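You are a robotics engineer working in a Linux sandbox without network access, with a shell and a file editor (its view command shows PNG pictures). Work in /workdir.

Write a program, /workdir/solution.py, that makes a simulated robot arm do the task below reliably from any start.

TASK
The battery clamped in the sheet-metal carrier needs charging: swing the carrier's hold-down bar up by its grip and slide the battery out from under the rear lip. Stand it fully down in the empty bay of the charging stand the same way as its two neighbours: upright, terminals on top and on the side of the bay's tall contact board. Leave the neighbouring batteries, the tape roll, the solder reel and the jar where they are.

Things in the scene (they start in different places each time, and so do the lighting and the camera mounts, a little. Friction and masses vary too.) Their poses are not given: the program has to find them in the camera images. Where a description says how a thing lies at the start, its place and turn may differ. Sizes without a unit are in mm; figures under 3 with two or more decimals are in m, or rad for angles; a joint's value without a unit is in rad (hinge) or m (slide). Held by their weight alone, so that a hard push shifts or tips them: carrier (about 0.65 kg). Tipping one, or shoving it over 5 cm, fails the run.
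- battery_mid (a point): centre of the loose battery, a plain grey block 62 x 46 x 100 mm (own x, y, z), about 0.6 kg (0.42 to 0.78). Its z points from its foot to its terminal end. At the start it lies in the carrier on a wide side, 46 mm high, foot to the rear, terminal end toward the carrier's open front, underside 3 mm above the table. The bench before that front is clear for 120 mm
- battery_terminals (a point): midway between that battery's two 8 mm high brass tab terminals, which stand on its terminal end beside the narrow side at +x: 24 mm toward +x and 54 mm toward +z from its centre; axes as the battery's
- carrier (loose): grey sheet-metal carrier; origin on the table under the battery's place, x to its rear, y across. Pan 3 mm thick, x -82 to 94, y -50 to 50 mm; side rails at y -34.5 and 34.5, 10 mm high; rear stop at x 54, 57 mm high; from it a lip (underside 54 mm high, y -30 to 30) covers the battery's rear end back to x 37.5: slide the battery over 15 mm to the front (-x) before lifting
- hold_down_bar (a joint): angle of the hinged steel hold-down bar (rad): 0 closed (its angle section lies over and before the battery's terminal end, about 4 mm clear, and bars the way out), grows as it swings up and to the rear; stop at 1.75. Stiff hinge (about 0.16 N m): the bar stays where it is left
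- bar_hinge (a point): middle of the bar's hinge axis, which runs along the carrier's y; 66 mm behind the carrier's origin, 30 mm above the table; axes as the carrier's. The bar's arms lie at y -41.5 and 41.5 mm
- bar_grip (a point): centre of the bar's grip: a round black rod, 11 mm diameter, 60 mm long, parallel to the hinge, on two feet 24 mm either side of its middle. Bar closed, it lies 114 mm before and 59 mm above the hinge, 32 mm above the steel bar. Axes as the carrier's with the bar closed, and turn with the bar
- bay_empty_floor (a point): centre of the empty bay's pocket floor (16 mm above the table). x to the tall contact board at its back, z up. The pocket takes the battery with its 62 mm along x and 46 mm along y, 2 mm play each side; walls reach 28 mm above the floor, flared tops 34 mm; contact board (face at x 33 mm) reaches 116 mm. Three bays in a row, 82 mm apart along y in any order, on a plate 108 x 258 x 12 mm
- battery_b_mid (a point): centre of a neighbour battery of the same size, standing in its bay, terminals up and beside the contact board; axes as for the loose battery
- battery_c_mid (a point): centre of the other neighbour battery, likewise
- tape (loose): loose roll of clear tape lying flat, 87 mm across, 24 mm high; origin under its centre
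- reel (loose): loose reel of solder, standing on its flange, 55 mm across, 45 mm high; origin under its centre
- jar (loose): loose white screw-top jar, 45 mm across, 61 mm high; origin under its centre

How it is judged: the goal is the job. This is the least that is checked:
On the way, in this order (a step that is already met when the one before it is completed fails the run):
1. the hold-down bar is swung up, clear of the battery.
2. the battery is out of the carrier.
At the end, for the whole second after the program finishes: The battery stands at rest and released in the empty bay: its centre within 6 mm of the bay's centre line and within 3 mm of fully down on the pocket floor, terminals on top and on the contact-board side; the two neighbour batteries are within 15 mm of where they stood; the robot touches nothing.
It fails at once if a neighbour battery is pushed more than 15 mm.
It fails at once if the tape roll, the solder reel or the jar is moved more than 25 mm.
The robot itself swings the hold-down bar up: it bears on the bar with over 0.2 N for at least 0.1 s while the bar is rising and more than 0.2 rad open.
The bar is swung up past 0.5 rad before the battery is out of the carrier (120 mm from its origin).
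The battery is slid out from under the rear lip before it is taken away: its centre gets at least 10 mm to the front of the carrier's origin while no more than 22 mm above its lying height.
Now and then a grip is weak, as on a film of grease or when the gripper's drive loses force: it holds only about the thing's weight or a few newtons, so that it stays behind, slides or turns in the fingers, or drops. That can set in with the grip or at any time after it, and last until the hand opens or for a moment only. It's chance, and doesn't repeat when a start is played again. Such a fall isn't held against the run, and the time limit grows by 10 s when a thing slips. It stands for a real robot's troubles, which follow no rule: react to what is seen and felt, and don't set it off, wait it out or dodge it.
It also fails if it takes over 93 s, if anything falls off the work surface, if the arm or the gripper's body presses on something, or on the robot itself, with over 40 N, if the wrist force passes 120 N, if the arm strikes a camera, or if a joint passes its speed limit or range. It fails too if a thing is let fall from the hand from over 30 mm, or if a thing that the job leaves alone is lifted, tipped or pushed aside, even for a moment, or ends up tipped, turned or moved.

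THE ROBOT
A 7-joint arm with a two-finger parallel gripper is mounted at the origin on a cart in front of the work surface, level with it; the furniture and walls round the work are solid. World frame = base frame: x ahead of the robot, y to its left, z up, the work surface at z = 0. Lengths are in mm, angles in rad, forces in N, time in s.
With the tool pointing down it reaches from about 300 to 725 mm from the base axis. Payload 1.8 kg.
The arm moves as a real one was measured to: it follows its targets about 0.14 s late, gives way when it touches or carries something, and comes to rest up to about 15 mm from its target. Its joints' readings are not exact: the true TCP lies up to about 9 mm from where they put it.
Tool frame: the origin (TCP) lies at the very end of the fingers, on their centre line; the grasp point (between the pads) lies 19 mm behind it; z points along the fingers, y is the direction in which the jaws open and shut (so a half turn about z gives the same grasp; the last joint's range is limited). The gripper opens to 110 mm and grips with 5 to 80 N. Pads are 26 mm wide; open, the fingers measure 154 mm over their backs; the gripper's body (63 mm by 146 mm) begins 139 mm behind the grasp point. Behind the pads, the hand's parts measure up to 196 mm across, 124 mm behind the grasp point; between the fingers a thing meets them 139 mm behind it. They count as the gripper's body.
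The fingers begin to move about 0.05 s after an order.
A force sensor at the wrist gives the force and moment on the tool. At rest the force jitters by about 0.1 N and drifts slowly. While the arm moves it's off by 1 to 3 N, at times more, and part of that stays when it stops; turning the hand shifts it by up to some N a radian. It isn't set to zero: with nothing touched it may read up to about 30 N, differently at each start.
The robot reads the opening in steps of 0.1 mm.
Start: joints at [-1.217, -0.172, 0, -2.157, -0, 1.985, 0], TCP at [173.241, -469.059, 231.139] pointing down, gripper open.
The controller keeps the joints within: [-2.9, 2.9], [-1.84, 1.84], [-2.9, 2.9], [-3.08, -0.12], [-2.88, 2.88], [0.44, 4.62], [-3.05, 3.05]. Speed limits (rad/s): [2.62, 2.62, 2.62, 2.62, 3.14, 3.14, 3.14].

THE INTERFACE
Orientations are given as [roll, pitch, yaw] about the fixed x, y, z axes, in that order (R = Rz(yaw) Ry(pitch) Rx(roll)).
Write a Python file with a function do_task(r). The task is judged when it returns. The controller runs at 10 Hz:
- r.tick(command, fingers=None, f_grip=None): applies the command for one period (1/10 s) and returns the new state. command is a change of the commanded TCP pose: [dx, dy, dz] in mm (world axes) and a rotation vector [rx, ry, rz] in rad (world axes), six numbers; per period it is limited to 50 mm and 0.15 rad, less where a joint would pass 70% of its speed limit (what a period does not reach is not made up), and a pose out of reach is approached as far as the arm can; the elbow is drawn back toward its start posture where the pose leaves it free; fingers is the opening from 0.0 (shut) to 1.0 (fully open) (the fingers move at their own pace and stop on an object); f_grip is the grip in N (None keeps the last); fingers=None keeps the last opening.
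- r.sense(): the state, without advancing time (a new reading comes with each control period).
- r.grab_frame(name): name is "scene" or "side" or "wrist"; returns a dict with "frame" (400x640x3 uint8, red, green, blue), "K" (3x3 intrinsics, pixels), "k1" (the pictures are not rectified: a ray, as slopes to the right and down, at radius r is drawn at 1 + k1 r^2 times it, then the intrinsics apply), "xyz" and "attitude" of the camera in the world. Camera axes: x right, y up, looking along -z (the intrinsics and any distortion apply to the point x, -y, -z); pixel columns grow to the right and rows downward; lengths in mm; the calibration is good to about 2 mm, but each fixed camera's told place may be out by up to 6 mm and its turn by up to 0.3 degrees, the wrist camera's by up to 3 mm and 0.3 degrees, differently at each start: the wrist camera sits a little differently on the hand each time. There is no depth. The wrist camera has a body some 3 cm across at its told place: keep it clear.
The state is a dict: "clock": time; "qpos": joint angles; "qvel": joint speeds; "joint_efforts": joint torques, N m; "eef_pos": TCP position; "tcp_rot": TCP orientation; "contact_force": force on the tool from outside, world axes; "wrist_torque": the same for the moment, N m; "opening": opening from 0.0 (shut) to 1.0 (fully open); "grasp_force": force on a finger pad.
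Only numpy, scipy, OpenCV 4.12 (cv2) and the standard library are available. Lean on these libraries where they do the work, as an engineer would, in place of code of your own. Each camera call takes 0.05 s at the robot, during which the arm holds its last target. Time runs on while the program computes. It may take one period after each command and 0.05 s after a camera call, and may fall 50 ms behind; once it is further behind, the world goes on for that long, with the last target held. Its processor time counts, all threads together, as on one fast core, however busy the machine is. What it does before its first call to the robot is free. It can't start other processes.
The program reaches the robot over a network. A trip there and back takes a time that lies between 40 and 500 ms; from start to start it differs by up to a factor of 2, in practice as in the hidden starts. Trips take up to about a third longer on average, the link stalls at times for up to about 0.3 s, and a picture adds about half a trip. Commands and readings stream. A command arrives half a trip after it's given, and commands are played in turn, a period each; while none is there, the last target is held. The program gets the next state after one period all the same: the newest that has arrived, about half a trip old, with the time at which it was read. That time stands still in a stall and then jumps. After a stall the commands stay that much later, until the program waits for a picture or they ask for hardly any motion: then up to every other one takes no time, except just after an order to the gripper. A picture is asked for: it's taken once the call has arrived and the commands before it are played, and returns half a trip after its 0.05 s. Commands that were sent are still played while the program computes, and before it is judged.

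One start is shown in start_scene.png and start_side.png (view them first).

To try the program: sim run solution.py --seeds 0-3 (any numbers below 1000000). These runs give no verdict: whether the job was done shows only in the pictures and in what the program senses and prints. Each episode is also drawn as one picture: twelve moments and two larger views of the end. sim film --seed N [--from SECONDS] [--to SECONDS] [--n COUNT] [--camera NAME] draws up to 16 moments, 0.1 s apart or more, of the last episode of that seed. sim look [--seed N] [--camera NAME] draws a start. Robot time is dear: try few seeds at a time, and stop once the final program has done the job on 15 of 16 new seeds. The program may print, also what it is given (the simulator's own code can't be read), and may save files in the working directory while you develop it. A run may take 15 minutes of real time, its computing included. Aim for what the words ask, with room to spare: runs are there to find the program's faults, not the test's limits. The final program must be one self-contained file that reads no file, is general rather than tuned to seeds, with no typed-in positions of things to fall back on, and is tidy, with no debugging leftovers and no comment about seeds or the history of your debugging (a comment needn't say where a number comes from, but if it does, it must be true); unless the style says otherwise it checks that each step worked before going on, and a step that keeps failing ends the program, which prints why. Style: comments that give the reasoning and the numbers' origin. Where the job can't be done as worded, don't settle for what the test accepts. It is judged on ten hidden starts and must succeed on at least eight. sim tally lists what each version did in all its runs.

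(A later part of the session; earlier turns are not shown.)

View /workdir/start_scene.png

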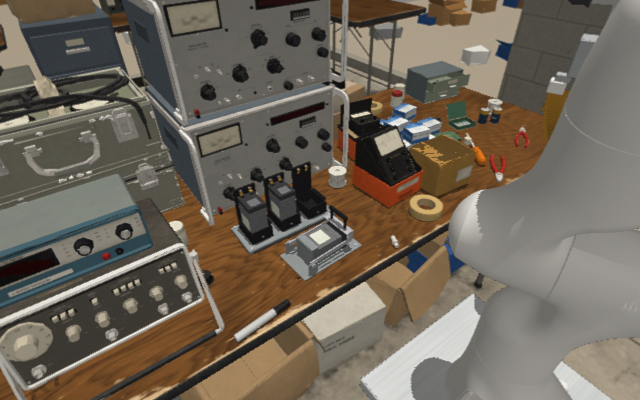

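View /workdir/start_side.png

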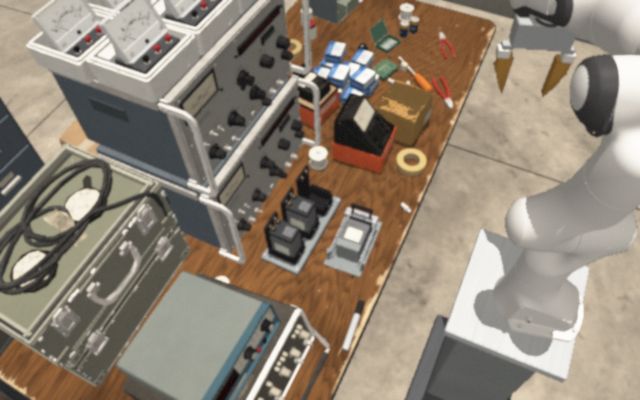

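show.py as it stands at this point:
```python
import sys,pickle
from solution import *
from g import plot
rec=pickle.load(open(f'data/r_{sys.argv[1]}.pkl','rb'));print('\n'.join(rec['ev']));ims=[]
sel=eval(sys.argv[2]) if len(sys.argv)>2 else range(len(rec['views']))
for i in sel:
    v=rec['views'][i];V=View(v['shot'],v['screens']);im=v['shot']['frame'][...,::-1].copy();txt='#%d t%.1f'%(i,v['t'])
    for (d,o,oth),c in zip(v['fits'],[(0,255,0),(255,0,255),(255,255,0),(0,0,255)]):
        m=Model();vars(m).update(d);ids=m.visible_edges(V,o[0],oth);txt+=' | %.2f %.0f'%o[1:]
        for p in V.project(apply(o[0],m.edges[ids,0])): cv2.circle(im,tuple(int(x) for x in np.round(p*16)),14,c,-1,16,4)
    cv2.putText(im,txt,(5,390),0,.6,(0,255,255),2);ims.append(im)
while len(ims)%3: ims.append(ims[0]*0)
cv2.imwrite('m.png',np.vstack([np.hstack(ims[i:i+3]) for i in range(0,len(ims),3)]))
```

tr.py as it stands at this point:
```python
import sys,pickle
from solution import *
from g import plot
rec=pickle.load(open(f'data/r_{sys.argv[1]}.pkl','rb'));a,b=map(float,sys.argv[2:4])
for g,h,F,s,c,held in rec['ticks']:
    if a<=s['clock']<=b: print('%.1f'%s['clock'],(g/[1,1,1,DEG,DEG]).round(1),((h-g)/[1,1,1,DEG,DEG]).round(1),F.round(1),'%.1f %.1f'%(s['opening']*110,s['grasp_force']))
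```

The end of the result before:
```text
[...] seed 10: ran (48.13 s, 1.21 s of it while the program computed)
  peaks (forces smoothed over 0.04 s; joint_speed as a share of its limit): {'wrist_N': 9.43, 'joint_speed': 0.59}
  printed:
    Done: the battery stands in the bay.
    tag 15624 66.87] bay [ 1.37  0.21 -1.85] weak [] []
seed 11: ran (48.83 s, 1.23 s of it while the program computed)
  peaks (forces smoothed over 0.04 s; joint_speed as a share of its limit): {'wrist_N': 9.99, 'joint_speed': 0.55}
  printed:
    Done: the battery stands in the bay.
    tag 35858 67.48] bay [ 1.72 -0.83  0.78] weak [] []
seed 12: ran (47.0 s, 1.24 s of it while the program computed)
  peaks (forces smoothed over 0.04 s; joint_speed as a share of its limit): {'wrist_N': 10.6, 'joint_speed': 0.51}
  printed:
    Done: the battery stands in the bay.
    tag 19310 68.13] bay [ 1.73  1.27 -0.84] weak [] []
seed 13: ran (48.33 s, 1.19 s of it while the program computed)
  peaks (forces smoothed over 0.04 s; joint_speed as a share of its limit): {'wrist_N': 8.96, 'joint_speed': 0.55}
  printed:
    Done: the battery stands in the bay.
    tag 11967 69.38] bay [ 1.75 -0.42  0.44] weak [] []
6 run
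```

```bash
cd /workdir; for t in 1065 15624 35858 19310 11967 23772 12863 10254 23669; do python3 show.py $t | grep -E -B1 'enter'; done; python3 tr.py 6670 35 37.5; python3 show.py 6670; sim film --seed 1 --from 16 --to 38 --n 16 --camera side
```

View /workdir/m.png

```text
 38.6 settle err [ 0.09  0.94 -0.2   0.04  0.15 -0.01] F [ 1.23 -0.96 -4.81] open 43.6 gf 69.9
 42.5 enter (0.08) True [0.44 0.04 0.99] [ 1.23 -1.4  -4.78]
 41.5 settle err [ 1.   -0.36 -0.07  0.02  0.03 -0.04] F [-0.31 -0.8  -6.14] open 43.6 gf 70.0
 42.7 enter (0.04) True [ 0.62 -0.26 -0.94] [-0.46 -0.67 -5.59]
 42.3 settle err [ 1.3  -0.47 -0.61  0.    0.03 -0.02] F [-0.15 -0.17 -7.25] open 43.6 gf 70.0
 43.5 enter (0.05) True [-0.26 -0.63 -1.11] [ 0.08 -0.11 -7.31]
 40.5 settle err [ 0.56  0.37  0.52  0.01  0.07 -0.01] F [ 0.08 -0.61 -5.68] open 43.5 gf 70.0
 41.7 enter (0.04) True [0.51 0.52 0.18] [-0.28 -0.5  -5.42]
 41.8 settle err [ 1.09  0.29 -0.71 -0.02 -0.    0.01] F [-0.92 -0.81 -5.93] open 43.6 gf 69.9
 43.0 enter (0.06) True [ 0.15  0.11 -1.14] [-0.91 -0.59 -5.85]
35.1 [ 417.2 -148.8   86.1 -171.3  -15. ] [ 0.5  0.7 -0.8 -0.1 -0. ] [-0.1 -0.3 -0.1] 72.1 0.0
35.2 [ 417.2 -148.8   86.1 -171.3  -15. ] [ 0.6  0.7 -0.6 -0.1 -0. ] [-0.4  0.1  0. ] 72.1 0.0
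35.3 [ 417.2 -148.8   86.1 -171.3  -15. ] [ 0.6  0.6 -0.5 -0.  -0. ] [-0.3  0.1 -0. ] 49.2 0.0
35.4 [ 417.2 -148.8   86.1 -171.3  -15. ] [ 0.6  0.8 -0.5 -0.   0. ] [-0.1  1.  -0.1] 43.5 70.0
35.5 [ 417.2 -148.8   86.1 -171.3  -15. ] [ 0.6  0.9 -0.5 -0.  -0. ] [-0.5  0.6 -0.3] 43.4 52.2
35.6 [ 417.2 -148.8   87.3 -171.3  -15. ] [ 0.6  1.1 -1.7  0.  -0. ] [-1.1  0.8 -0.4] 45.2 14.3
35.7 [ 417.2 -148.8   90.8 -171.3  -15. ] [ 0.6  1.1 -4.4  0.  -0. ] [ 0.2  0.9 -1.8] 45.2 13.9
35.8 [ 417.2 -148.8   96.6 -171.3  -15. ] [ 0.5  1.1 -6.6 -0.   0. ] [-0.9  1.1 -1.6] 45.0 13.9
35.9 [ 417.2 -148.8  103.6 -171.3  -15. ] [ 0.9  1.2 -7.7 -0.1 -0. ] [-0.7  1.5 -1.8] 44.9 13.9
36.0 [ 417.2 -148.8  109.4 -171.3  -15. ] [ 1.6  1.3 -6.7 -0.1 -0. ] [-1.1  1.3 -0.9] 44.6 13.9
36.1 [ 417.2 -148.8  112.9 -171.3  -15. ] [ 2.2  1.4 -3.1 -0.1 -0. ] [-0.5  1.6 -1.6] 43.9 13.9
36.2 [ 417.2 -148.8  114.1 -171.3  -15. ] [ 2.5  1.5  2.  -0.1  0.1] [-0.9  1.3 -2.1] 43.0 13.9
36.4 [ 417.2 -148.8  114.1 -171.3  -15. ] [ 4.2 -3.3 13.7 -0.1  0.4] [-0.3 -2.   1.3] 2.5 1.4
36.5 [ 417.2 -148.8  114.1 -171.3  -15. ] [ 3.9 -4.  14.2 -0.1  0.5] [-0.2 -1.2  0.9] 0.5 0.2
36.6 [ 417.2 -148.8  114.1 -171.3  -15. ] [ 2.  -2.1 12.4 -0.1  0.3] [-0.3  0.2 -0.2] 0.5 0.1
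36.7 [ 417.2 -148.8  114.1 -171.3  -15. ] [ 0.5 -0.1 10.9  0.   0.1] [-0.4  0.7  1.2] 0.5 0.5
36.8 [ 417.2 -148.8  114.1 -171.3  -15. ] [ 0.2  0.9 10.4  0.1  0. ] [0.2 0.4 0.3] 0.5 0.2
36.9 [ 417.2 -148.8  114.1 -171.3  -15. ] [ 0.2  1.  10.4  0.1  0.1] [ 0.1 -0.2  0.2] 0.5 0.1
37.0 [ 417.4 -147.8  124.5 -171.2  -14.9] [-0.1 -0.1 -0.  -0.   0. ] [-0.1  0.3  0.4] 0.5 0.1
37.1 [ 417.4 -147.8  124.5 -171.2  -14.9] [-0.1 -0.3 -0.  -0.1  0. ] [-0.1  0.3  0.2] 0.5 0.1
37.2 [ 417.4 -147.8  124.5 -171.2  -14.9] [-0.1 -0.4 -0.  -0.1  0. ] [-0.1  0.3  0.3] 0.5 0.1
37.3 [ 417.4 -147.8  124.5 -171.2  -14.9] [-0.2 -0.5 -0.  -0.1 -0. ] [-0.5  0.2  0.3] 11.8 0.1
37.4 [ 417.4 -147.8  124.5 -171.2  -14.9] [-0.2 -0.6 -0.  -0.1 -0. ] [-0.1  0.4  0.3] 14.1 0.1
37.5 [ 417.4 -147.8  126.5 -171.2  -14.9] [-0.2 -0.7 -2.1 -0.1 -0. ] [-0.3 -0.1  0.2] 14.4 0.1
  3.7 survey (0.59) [454.07 -13.41   2.48  -0.18   0.06  96.6 ] [615.63  30.81   2.14  -0.04   0.23   1.17] -82.0
  4.9 travel (0.02) [459.45 -60.86 156.61   6.6    0.  ]
  5.3 see_carrier (0.01) [453.44 -15.12   3.42  -0.11   0.05  96.49] True
  5.3 see_bar (0.03) [-46.36  -0.1   95.67] 0.051337946776446874
  7.0 settle err [ 0.26 -0.24 -1.21 -0.02  0.06  0.01] F [0.08 1.18 0.05] open 36.0 gf 0.0
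  7.3 grip err [ 0.74 -0.77 -0.76 -0.17 -0.04  0.05] F [-0.06 -0.76 -0.4 ] open 8.7 gf 8.0
 10.8 release err [ 0.27 -0.35  0.36  0.13  0.01 -0.19] F [ 0.62 -0.16  0.28] open 20.7 gf 0.0
 11.4 raise_bar (0.18) 1.653944773621019
 11.9 choose_place (0.07) [ 531.93 -139.68   56.03   81.6    47.84]
 11.9 choose_grip (0.49) [454.72 -19.3   39.5   96.6  -42.  ] 88.0
 15.1 travel (0.07) [458.18 -49.22  97.94  96.6  -42.  ]
 16.2 see_battery (0.19) [ 453.21  -18.06   27.64   -7.9   123.34 -123.58] carrier [-2.93  0.55 24.22] bay [-163.48   36.44  -41.18]
 16.2 see_carrier (0.01) [453.05 -18.27   0.73  -0.07   0.08  96.68] True
 16.6 choose_grip (0.36) [453.98 -24.01  38.65  97.36 -42.  ] 76.0
 18.9 settle err [ 1.72 -0.64 -0.36  0.11 -0.11 -0.04] F [-0.64 -0.59  0.47] open 76.0 gf 0.0
 19.2 grip err [ 1.79 -0.31 -0.25  0.07 -0.14  0.01] F [-0.19 -0.18 -0.13] open 59.6 gf 69.9
 20.5 see_in_hand (0.01) [ -2.7   -1.42  -6.85  99.35 -99.38 -43.45] [-30.35   0.96  26.84] [-0.53  1.07 -2.97]
 20.5 see_carrier (0.01) [452.84 -18.53  -0.09  -0.1   -0.01  96.7 ] True
 21.6 see_in_hand (0.01) [ -3.32  -0.92  -6.5   99.62 -99.64 -43.11] [-32.52  -0.89  55.2 ] [-0.05  0.42 -7.09]
 21.7 choose_place (0.03) [ 408.39 -134.06   56.13   97.36   46.82]
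 24.4 travel (0.05) [ 408.39 -134.06   78.13   97.36   46.82]
 24.9 see_in_hand (0.01) [ -3.02  -1.39  -6.26  99.67 -99.72 -43.02] [-121.25   57.27   73.35] [-0.16  1.09 -8.03]
 26.2 press_down (0.02) [ 413.33 -147.44   53.7     0.75   -1.6  -172.07] [-206.1   -92.12  -15.38] [-1.8   2.44 -0.77]
 26.7 release err [ 0.25 -0.02 -0.03 -0.01 -0.39  0.05] F [-0.37  0.85 -1.07] open 87.0 gf 0.0
 27.6 choose_grip (0.00) [ 413.   -146.85   86.69 -172.07  -15.  ] 72.0
 31.9 travel (0.07) [ 362.35 -153.9   155.16 -172.07  -15.  ]
 32.7 see_battery (0.10) [ 417.22 -148.87   53.1     0.02   -0.16 -171.31] carrier [-125.36   50.52   53.12] bay [-202.23  -93.63  -15.97]
 32.7 choose_grip (0.00) [ 417.21 -148.82   86.1  -171.31  -15.  ] 72.0
 35.1 settle err [ 0.46  0.76 -0.84  0.06  0.03 -0.06] F [-0.1  -0.32 -0.05] open 72.1 gf 0.0
 35.5 grip err [ 0.58  0.89 -0.55  0.01  0.01 -0.03] F [-0.5   0.61 -0.28] open 43.4 gf 52.2
 36.3 !! step it slipped out of the fingers
 37.4 release err [-0.23 -0.61 -0.01 -0.04 -0.   -0.09] F [-0.09  0.4   0.33] open 14.1 gf 0.1
 41.0 travel (0.05) [455.  50. 270.   0.  -8.]
 42.6 see_carrier (0.01) [453.9  -12.54   1.43  -0.11   0.05  96.7 ] True
 42.6 find_battery (1.20) [ 414.52 -146.14   50.88    0.08    0.09 -172.26]
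 42.6 choose_grip (0.00) [ 414.49 -146.18   83.88 -172.26  -15.  ] 72.0
 45.5 travel (0.04) [ 363.82 -153.06  152.35 -172.26  -15.  ]
 46.1 see_battery (0.10) [ 418.39 -149.59   51.99    0.19   -0.12 -171.28] carrier [-132.07   51.22   50.36] bay [-201.08  -94.37  -17.07]
 46.1 choose_grip (0.00) [ 418.32 -149.55   84.99 -171.28  -15.  ] 72.0
 48.5 settle err [ 0.45  0.57 -0.91  0.1   0.02 -0.12] F [-0.19 -0.01  0.16] open 72.1 gf 0.0
 48.9 grip err [ 0.65  1.12 -0.61  0.05  0.01 -0.01] F [ 0.34  0.22 -1.11] open 43.1 gf 70.0
 50.0 see_in_hand (0.01) [ -6.82  -1.14  12.28 178.41  -0.02  23.8 ] [-133.47   50.39   79.51] [-0.04  0.01 -7.39]
 52.9 travel (0.05) [ 418.32 -149.55  112.99    1.17  -15.2 ]
 55.2 travel (0.05) [599.17 -52.62 148.23   1.17 -15.2 ]
 56.3 see_in_hand (0.01) [ -6.69  -1.15  11.78 178.41   0.01  23.82] [ -56.01 -150.25  115.51] [ 1.18  0.63 -7.32]
 56.4 see_stand (0.09) [614.99  31.19   4.61   0.15  -0.11   1.21]
 57.4 settle err [ 0.38  0.92 -0.31  0.05  0.13  0.09] F [ 0.97  0.77 -7.24] open 43.1 gf 70.0
 61.3 enter (0.07) True [0.56 0.08 0.68] [ 0.81  0.31 -7.15]
 62.6 press_down (0.02) [618.39 -51.1   71.74  -0.02  -0.32   1.27] [ 1.79 -0.18  1.34] [-4.48  0.76  3.43]
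 63.1 release err [-0.23  0.77 -0.17  0.01  0.05  0.06] F [ 0.91  0.55 -0.27] open 59.6 gf 0.0
 64.4 travel (0.01) [591.42 -51.75 175.35   1.21 -15.  ]
 65.1 see_stand (0.09) [614.4   30.08   6.17   0.21   0.06   1.01]
 65.2 see_battery (0.15) [616.86 -50.75  70.81  -0.     0.01   1.43] carrier [ -57.07 -157.43   69.19] bay [ 0.97  1.38 -1.06]
picture: /workdir/pics/part_0_1.png
```

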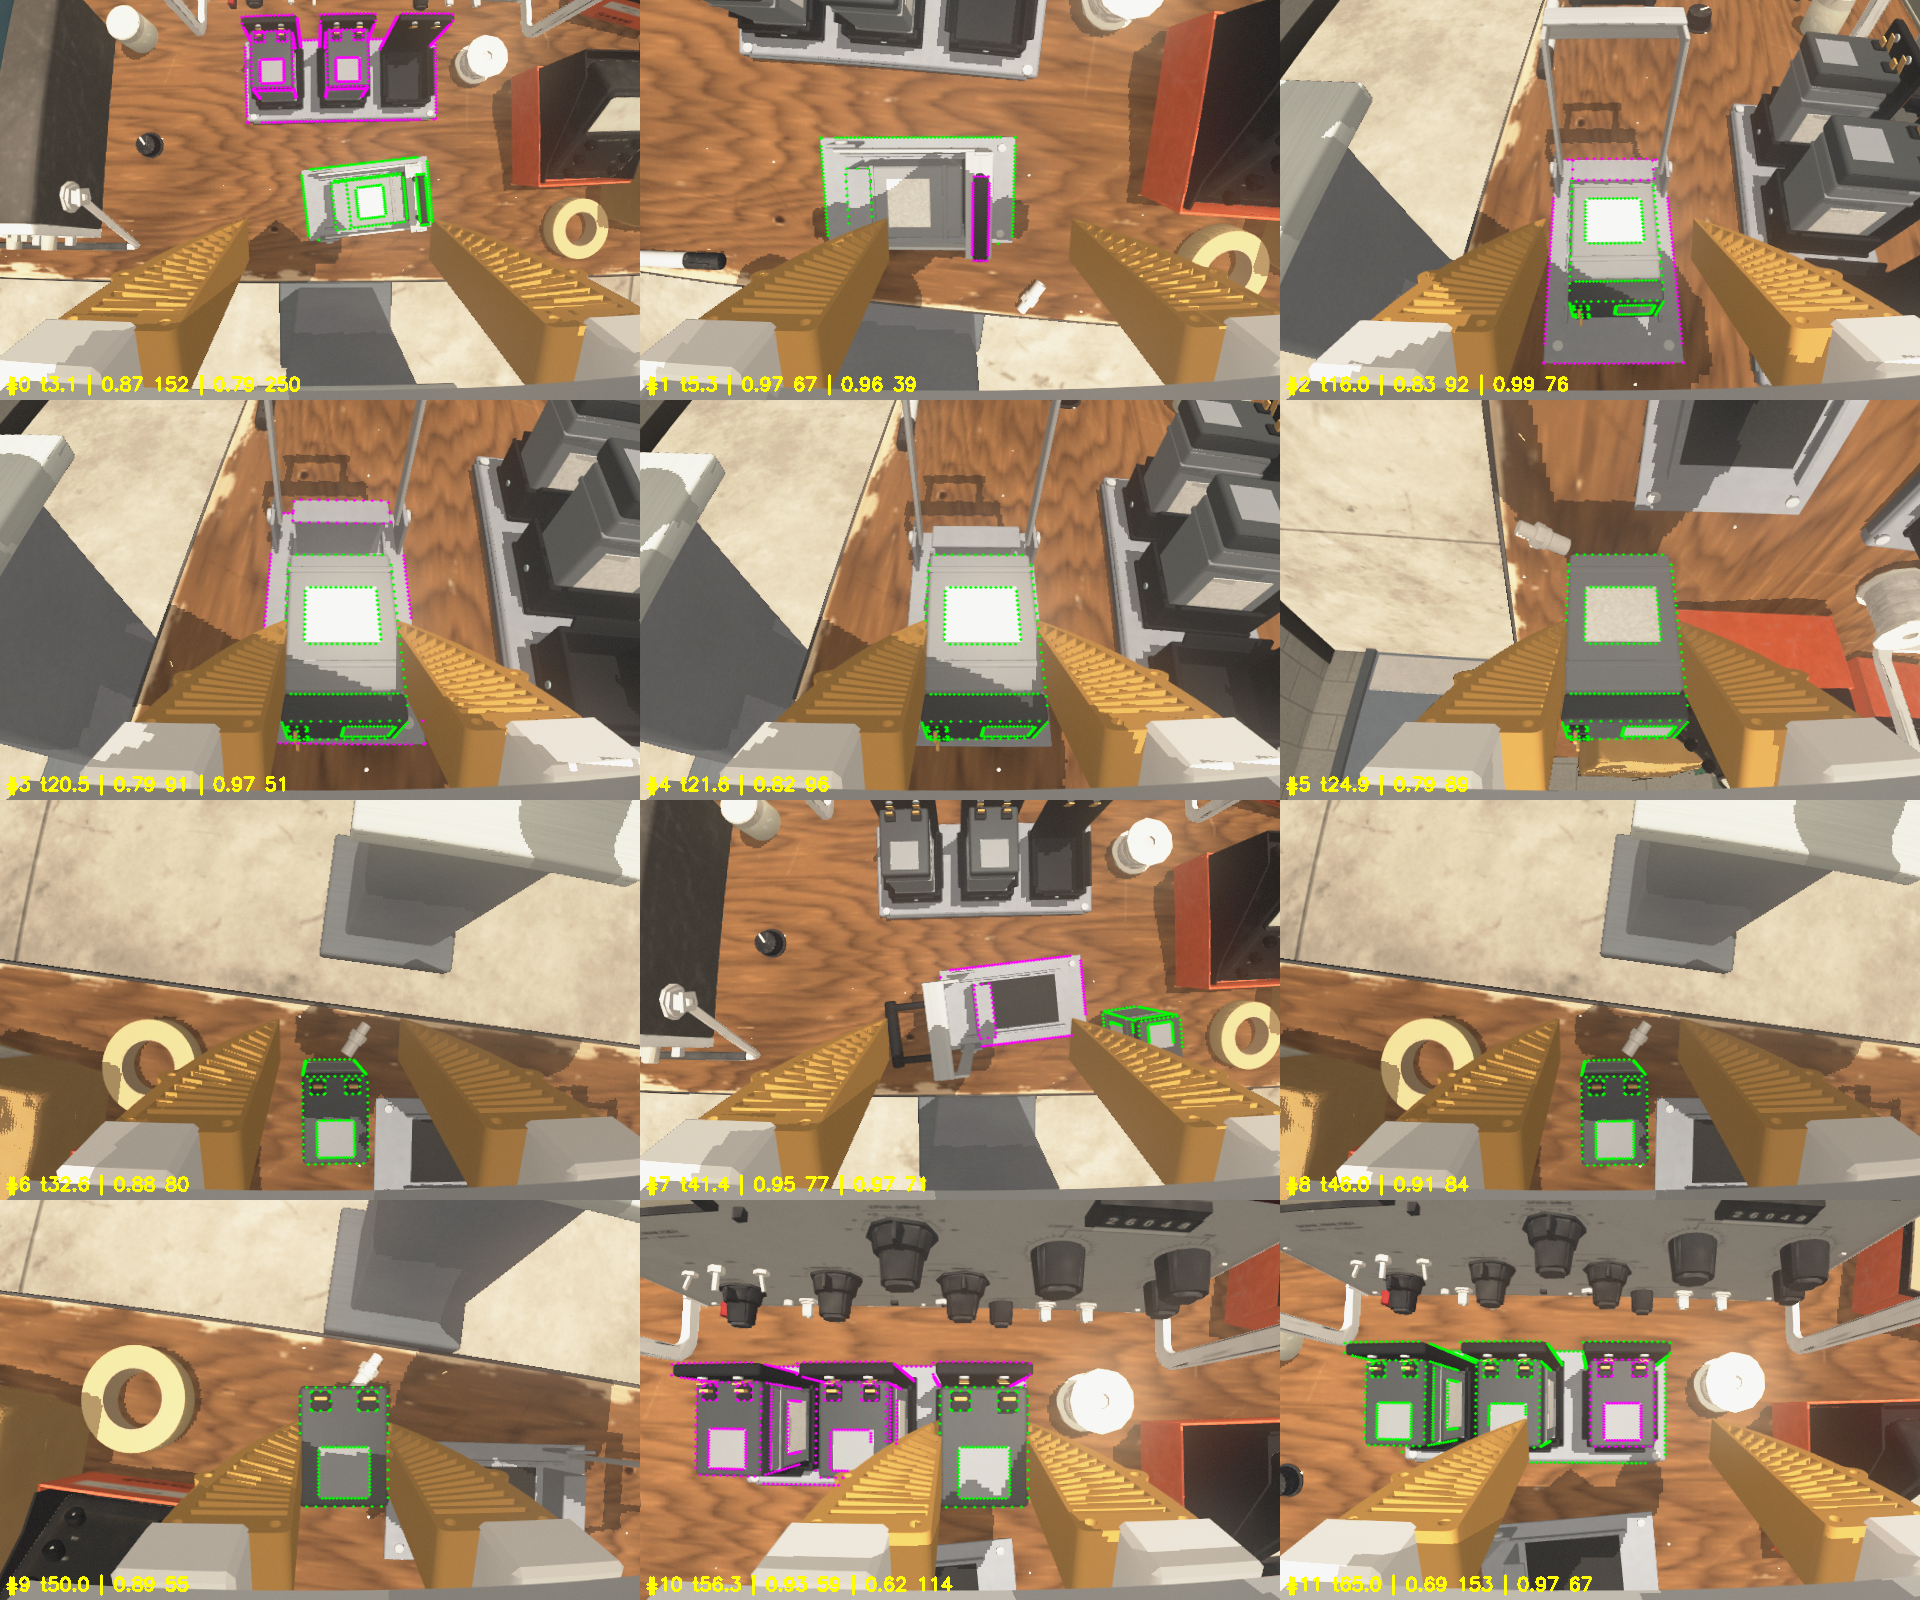

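```bash
cd /workdir; python3 tr.py 6670 57.6 60.2; echo; python3 tr.py 1065 38.9 41.5
```

View /workdir/pics/part_0_1.png

```text
57.7 [614.9 -52.2 137.1   1.2 -15.2] [0.7 1.  4.5 0.1 0.1] [ 0.8  0.5 -7. ] 43.1 70.0
57.8 [614.9 -52.2 133.5   1.2 -15.2] [1.  1.  7.4 0.1 0.1] [ 1.2  0.9 -6.7] 43.1 70.0
57.9 [615.  -52.2 129.3   1.2 -15.2] [1.  0.9 9.5 0.1 0. ] [ 1.3  1.1 -6.6] 43.1 70.0
58.0 [615.  -52.2 125.6   1.2 -15.2] [ 0.7  1.1  9.6  0.  -0. ] [ 0.4  0.9 -6.8] 43.1 70.0
58.1 [615.  -52.2 123.    1.2 -15.2] [ 0.6  0.9  8.2  0.  -0. ] [-5.8 -0.9  5.8] 43.1 70.0
58.2 [615.  -52.2 121.4   1.2 -15.2] [ 1.6  0.3  9.7 -0.  -0.3] [-1.4 -0.  -2.3] 43.1 70.0
58.3 [615.  -52.2 120.9   1.2 -15.2] [ 1.6  0.2 10.1  0.  -0.3] [-2.1  0.3 -1. ] 43.1 70.0
58.4 [615.  -52.2 120.9   1.2 -15.2] [ 1.6  0.2 10.1  0.  -0.3] [-2.3  0.5 -0.4] 43.1 70.0
58.5 [615.  -52.2 120.9   1.2 -15.2] [ 1.6  0.2 10.1  0.  -0.3] [-2.3  0.2 -0.4] 43.1 70.0
58.6 [615.  -52.2 120.9   1.2 -15.2] [ 1.6  0.2 10.  -0.  -0.3] [-2.3  0.3 -0.4] 43.1 70.0
58.7 [615.  -51.8 120.9   1.2 -15.2] [ 1.6 -0.2 10.  -0.  -0.3] [-2.1  0.  -0.4] 43.1 70.0
58.8 [615.4 -50.8 120.9   1.2 -15.2] [ 1.1 -1.2 10.  -0.  -0.3] [-2.3  0.2 -0.4] 43.1 70.0
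58.9 [617.2 -49.6 120.9   1.2 -15.2] [-0.6 -2.3 10.  -0.  -0.3] [-2.2 -0.2 -0.6] 43.1 70.0
59.0 [620.7 -50.3 120.9   1.2 -15.2] [-4.1 -1.5 10.1 -0.  -0.3] [-2.8 -0.4 -0.7] 43.1 70.0
59.1 [623.5 -55.  120.9   1.2 -15.2] [-6.9  3.1 10.2  0.  -0.2] [-3.3 -0.1 -1.3] 43.1 70.0
59.2 [620.8 -60.3 120.9   1.2 -15.2] [-4.1  8.3 10.2  0.  -0. ] [-3.8  1.6 -1.1] 43.1 70.0
59.3 [615.  -62.2 120.9   1.2 -15.2] [ 1.7  9.8 10.2  0.1 -0. ] [-2.   2.7 -2.8] 43.1 70.0
59.4 [609.1 -60.3 120.9   1.2 -15.2] [ 7.2  6.3  9.6  0.1 -0.1] [ 1.   1.3 -6.3] 43.1 70.0
59.5 [605.5 -55.3 120.9   1.2 -15.2] [ 8.8 -2.   6.7 -0.2 -0.1] [ 1.  -0.7 -6.7] 43.1 70.0
59.6 [605.5 -49.1 120.9   1.2 -15.2] [ 7.8 -7.7  4.1 -0.1 -0.4] [ 2.7  0.2 -6.8] 43.1 70.0
59.7 [609.1 -44.1 120.9   1.2 -15.2] [  3.8 -10.2   2.5  -0.   -0.5] [ 2.3  0.3 -7.1] 43.1 70.0
59.8 [615.  -42.2 120.9   1.2 -15.2] [-1.8 -9.3  2.5  0.1 -0.5] [ 1.5 -3.1 -7.6] 43.1 70.0
59.9 [620.8 -44.1 120.9   1.2 -15.2] [-7.2 -7.1  2.5  0.1 -0.4] [ 0.3 -3.6 -6.9] 43.1 70.0
60.0 [624.5 -49.1 120.9   1.2 -15.2] [-9.8 -2.2  2.4  0.1 -0.1] [-0.2 -3.2 -7.1] 43.1 70.0
60.1 [624.5 -55.3 120.9   1.2 -15.2] [-7.8  3.6  1.8  0.   0.2] [-3.2 -0.7 -5.3] 43.1 70.0
60.2 [620.8 -60.3 120.9   1.2 -15.2] [-4.4  7.9  0.3  0.   0.7] [-2.9  1.6 -6.5] 43.1 70.0

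39.0 [607.5 -48.  135.8  -1.3 -15.2] [ 0.5  1.   4.6 -0.   0.1] [ 0.8 -1.3 -4.4] 43.6 69.9
39.0 [607.5 -48.  132.1  -1.3 -15.2] [ 0.7  1.   7.5 -0.   0.1] [ 1.  -1.1 -4.1] 43.6 69.9
39.1 [607.5 -48.  127.9  -1.3 -15.2] [ 0.8  1.   9.5 -0.   0. ] [ 0.9 -0.8 -4.2] 43.6 69.9
39.2 [607.5 -48.  124.3  -1.3 -15.2] [0.4 1.2 9.6 0.  0. ] [ 0.7 -1.7 -4.7] 43.6 69.9
39.4 [607.5 -48.  121.6  -1.3 -15.2] [ 1.1  0.7  9.6 -0.  -0.2] [ 0.8 -1.4 -1.3] 43.6 69.9
39.5 [607.5 -48.  120.1  -1.3 -15.2] [ 1.5  0.4 10.9 -0.1 -0.3] [-2.7 -1.2  2.2] 43.6 69.9
39.5 [607.5 -48.  119.5  -1.3 -15.2] [ 1.5  0.4 11.4 -0.1 -0.3] [-3.4 -1.3  3.5] 43.6 69.9
39.6 [607.5 -48.  119.5  -1.3 -15.2] [ 1.5  0.4 11.4 -0.1 -0.3] [-3.9 -1.3  3.8] 43.6 69.9
39.8 [607.5 -48.  119.5  -1.3 -15.2] [ 1.5  0.4 11.4 -0.1 -0.3] [-4.  -1.4  4.1] 43.6 69.9
39.9 [607.5 -48.  119.5  -1.3 -15.2] [ 1.5  0.3 11.3 -0.1 -0.3] [-4.  -1.2  4.3] 43.6 69.9
40.0 [607.5 -47.6 119.5  -1.3 -15.2] [ 1.4 -0.1 11.3 -0.1 -0.3] [-4.2 -1.2  4.7] 43.6 69.9
40.0 [608.  -46.6 119.5  -1.3 -15.2] [ 1.  -1.1 11.3 -0.1 -0.3] [-4.2 -1.4  5. ] 43.6 69.9
40.1 [609.7 -45.4 119.5  -1.3 -15.2] [-0.7 -2.2 11.3 -0.1 -0.3] [-4.  -1.8  5.1] 43.6 69.9
40.2 [613.2 -46.1 119.5  -1.3 -15.2] [-4.2 -1.4 11.4 -0.2 -0.3] [-4.2 -2.5  4. ] 43.6 69.9
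40.4 [616.1 -50.8 119.5  -1.3 -15.2] [-7.   3.2 11.5 -0.2 -0.2] [-3.9 -1.8  2. ] 43.6 69.9
40.5 [613.4 -56.1 119.5  -1.3 -15.2] [-4.3  8.4 11.5 -0.2 -0.1] [-4.4 -0.1  1.7] 43.6 69.9
40.5 [607.5 -58.  119.5  -1.3 -15.2] [ 1.5  9.9 11.5 -0.1 -0.1] [-2.6  0.6  0.6] 43.6 69.9
40.6 [601.6 -56.1 119.5  -1.3 -15.2] [ 7.   6.6 10.9  0.  -0.1] [ 2.1 -0.6 -3.9] 43.6 69.9
40.8 [598.  -51.1 119.5  -1.3 -15.2] [ 8.4 -1.8  7.8 -0.2 -0.1] [ 2.5 -0.9 -4.9] 43.6 69.9
40.9 [598.  -44.9 119.5  -1.3 -15.2] [ 7.5 -7.1  5.1 -0.1 -0.4] [ 3.6 -2.1 -4.7] 43.6 69.9
41.0 [601.6 -39.9 119.5  -1.3 -15.2] [ 3.7 -9.6  3.5 -0.1 -0.6] [ 2.6 -1.9 -5.3] 43.6 69.9
41.0 [607.5 -38.  119.5  -1.3 -15.2] [-2.1 -9.2  3.4 -0.1 -0.6] [ 1.5 -4.5 -4.2] 43.5 70.0
41.1 [613.4 -39.9 119.5  -1.3 -15.2] [-7.6 -7.   3.4 -0.2 -0.4] [ 0.1 -5.5 -3.8] 43.5 70.0
41.2 [617.  -44.9 119.5  -1.3 -15.2] [-10.1  -2.1   3.2  -0.1  -0.1] [-0.1 -2.9 -5. ] 43.5 70.0
41.4 [617.  -51.1 119.5  -1.3 -15.2] [-8.   3.8  2.3 -0.2  0.2] [-2.5 -1.4 -4.3] 43.5 70.0
41.5 [613.4 -56.1 119.5  -1.3 -15.2] [-4.5  8.3  0.4 -0.1  0.8] [-2.   0.4 -3.7] 43.5 70.0
```

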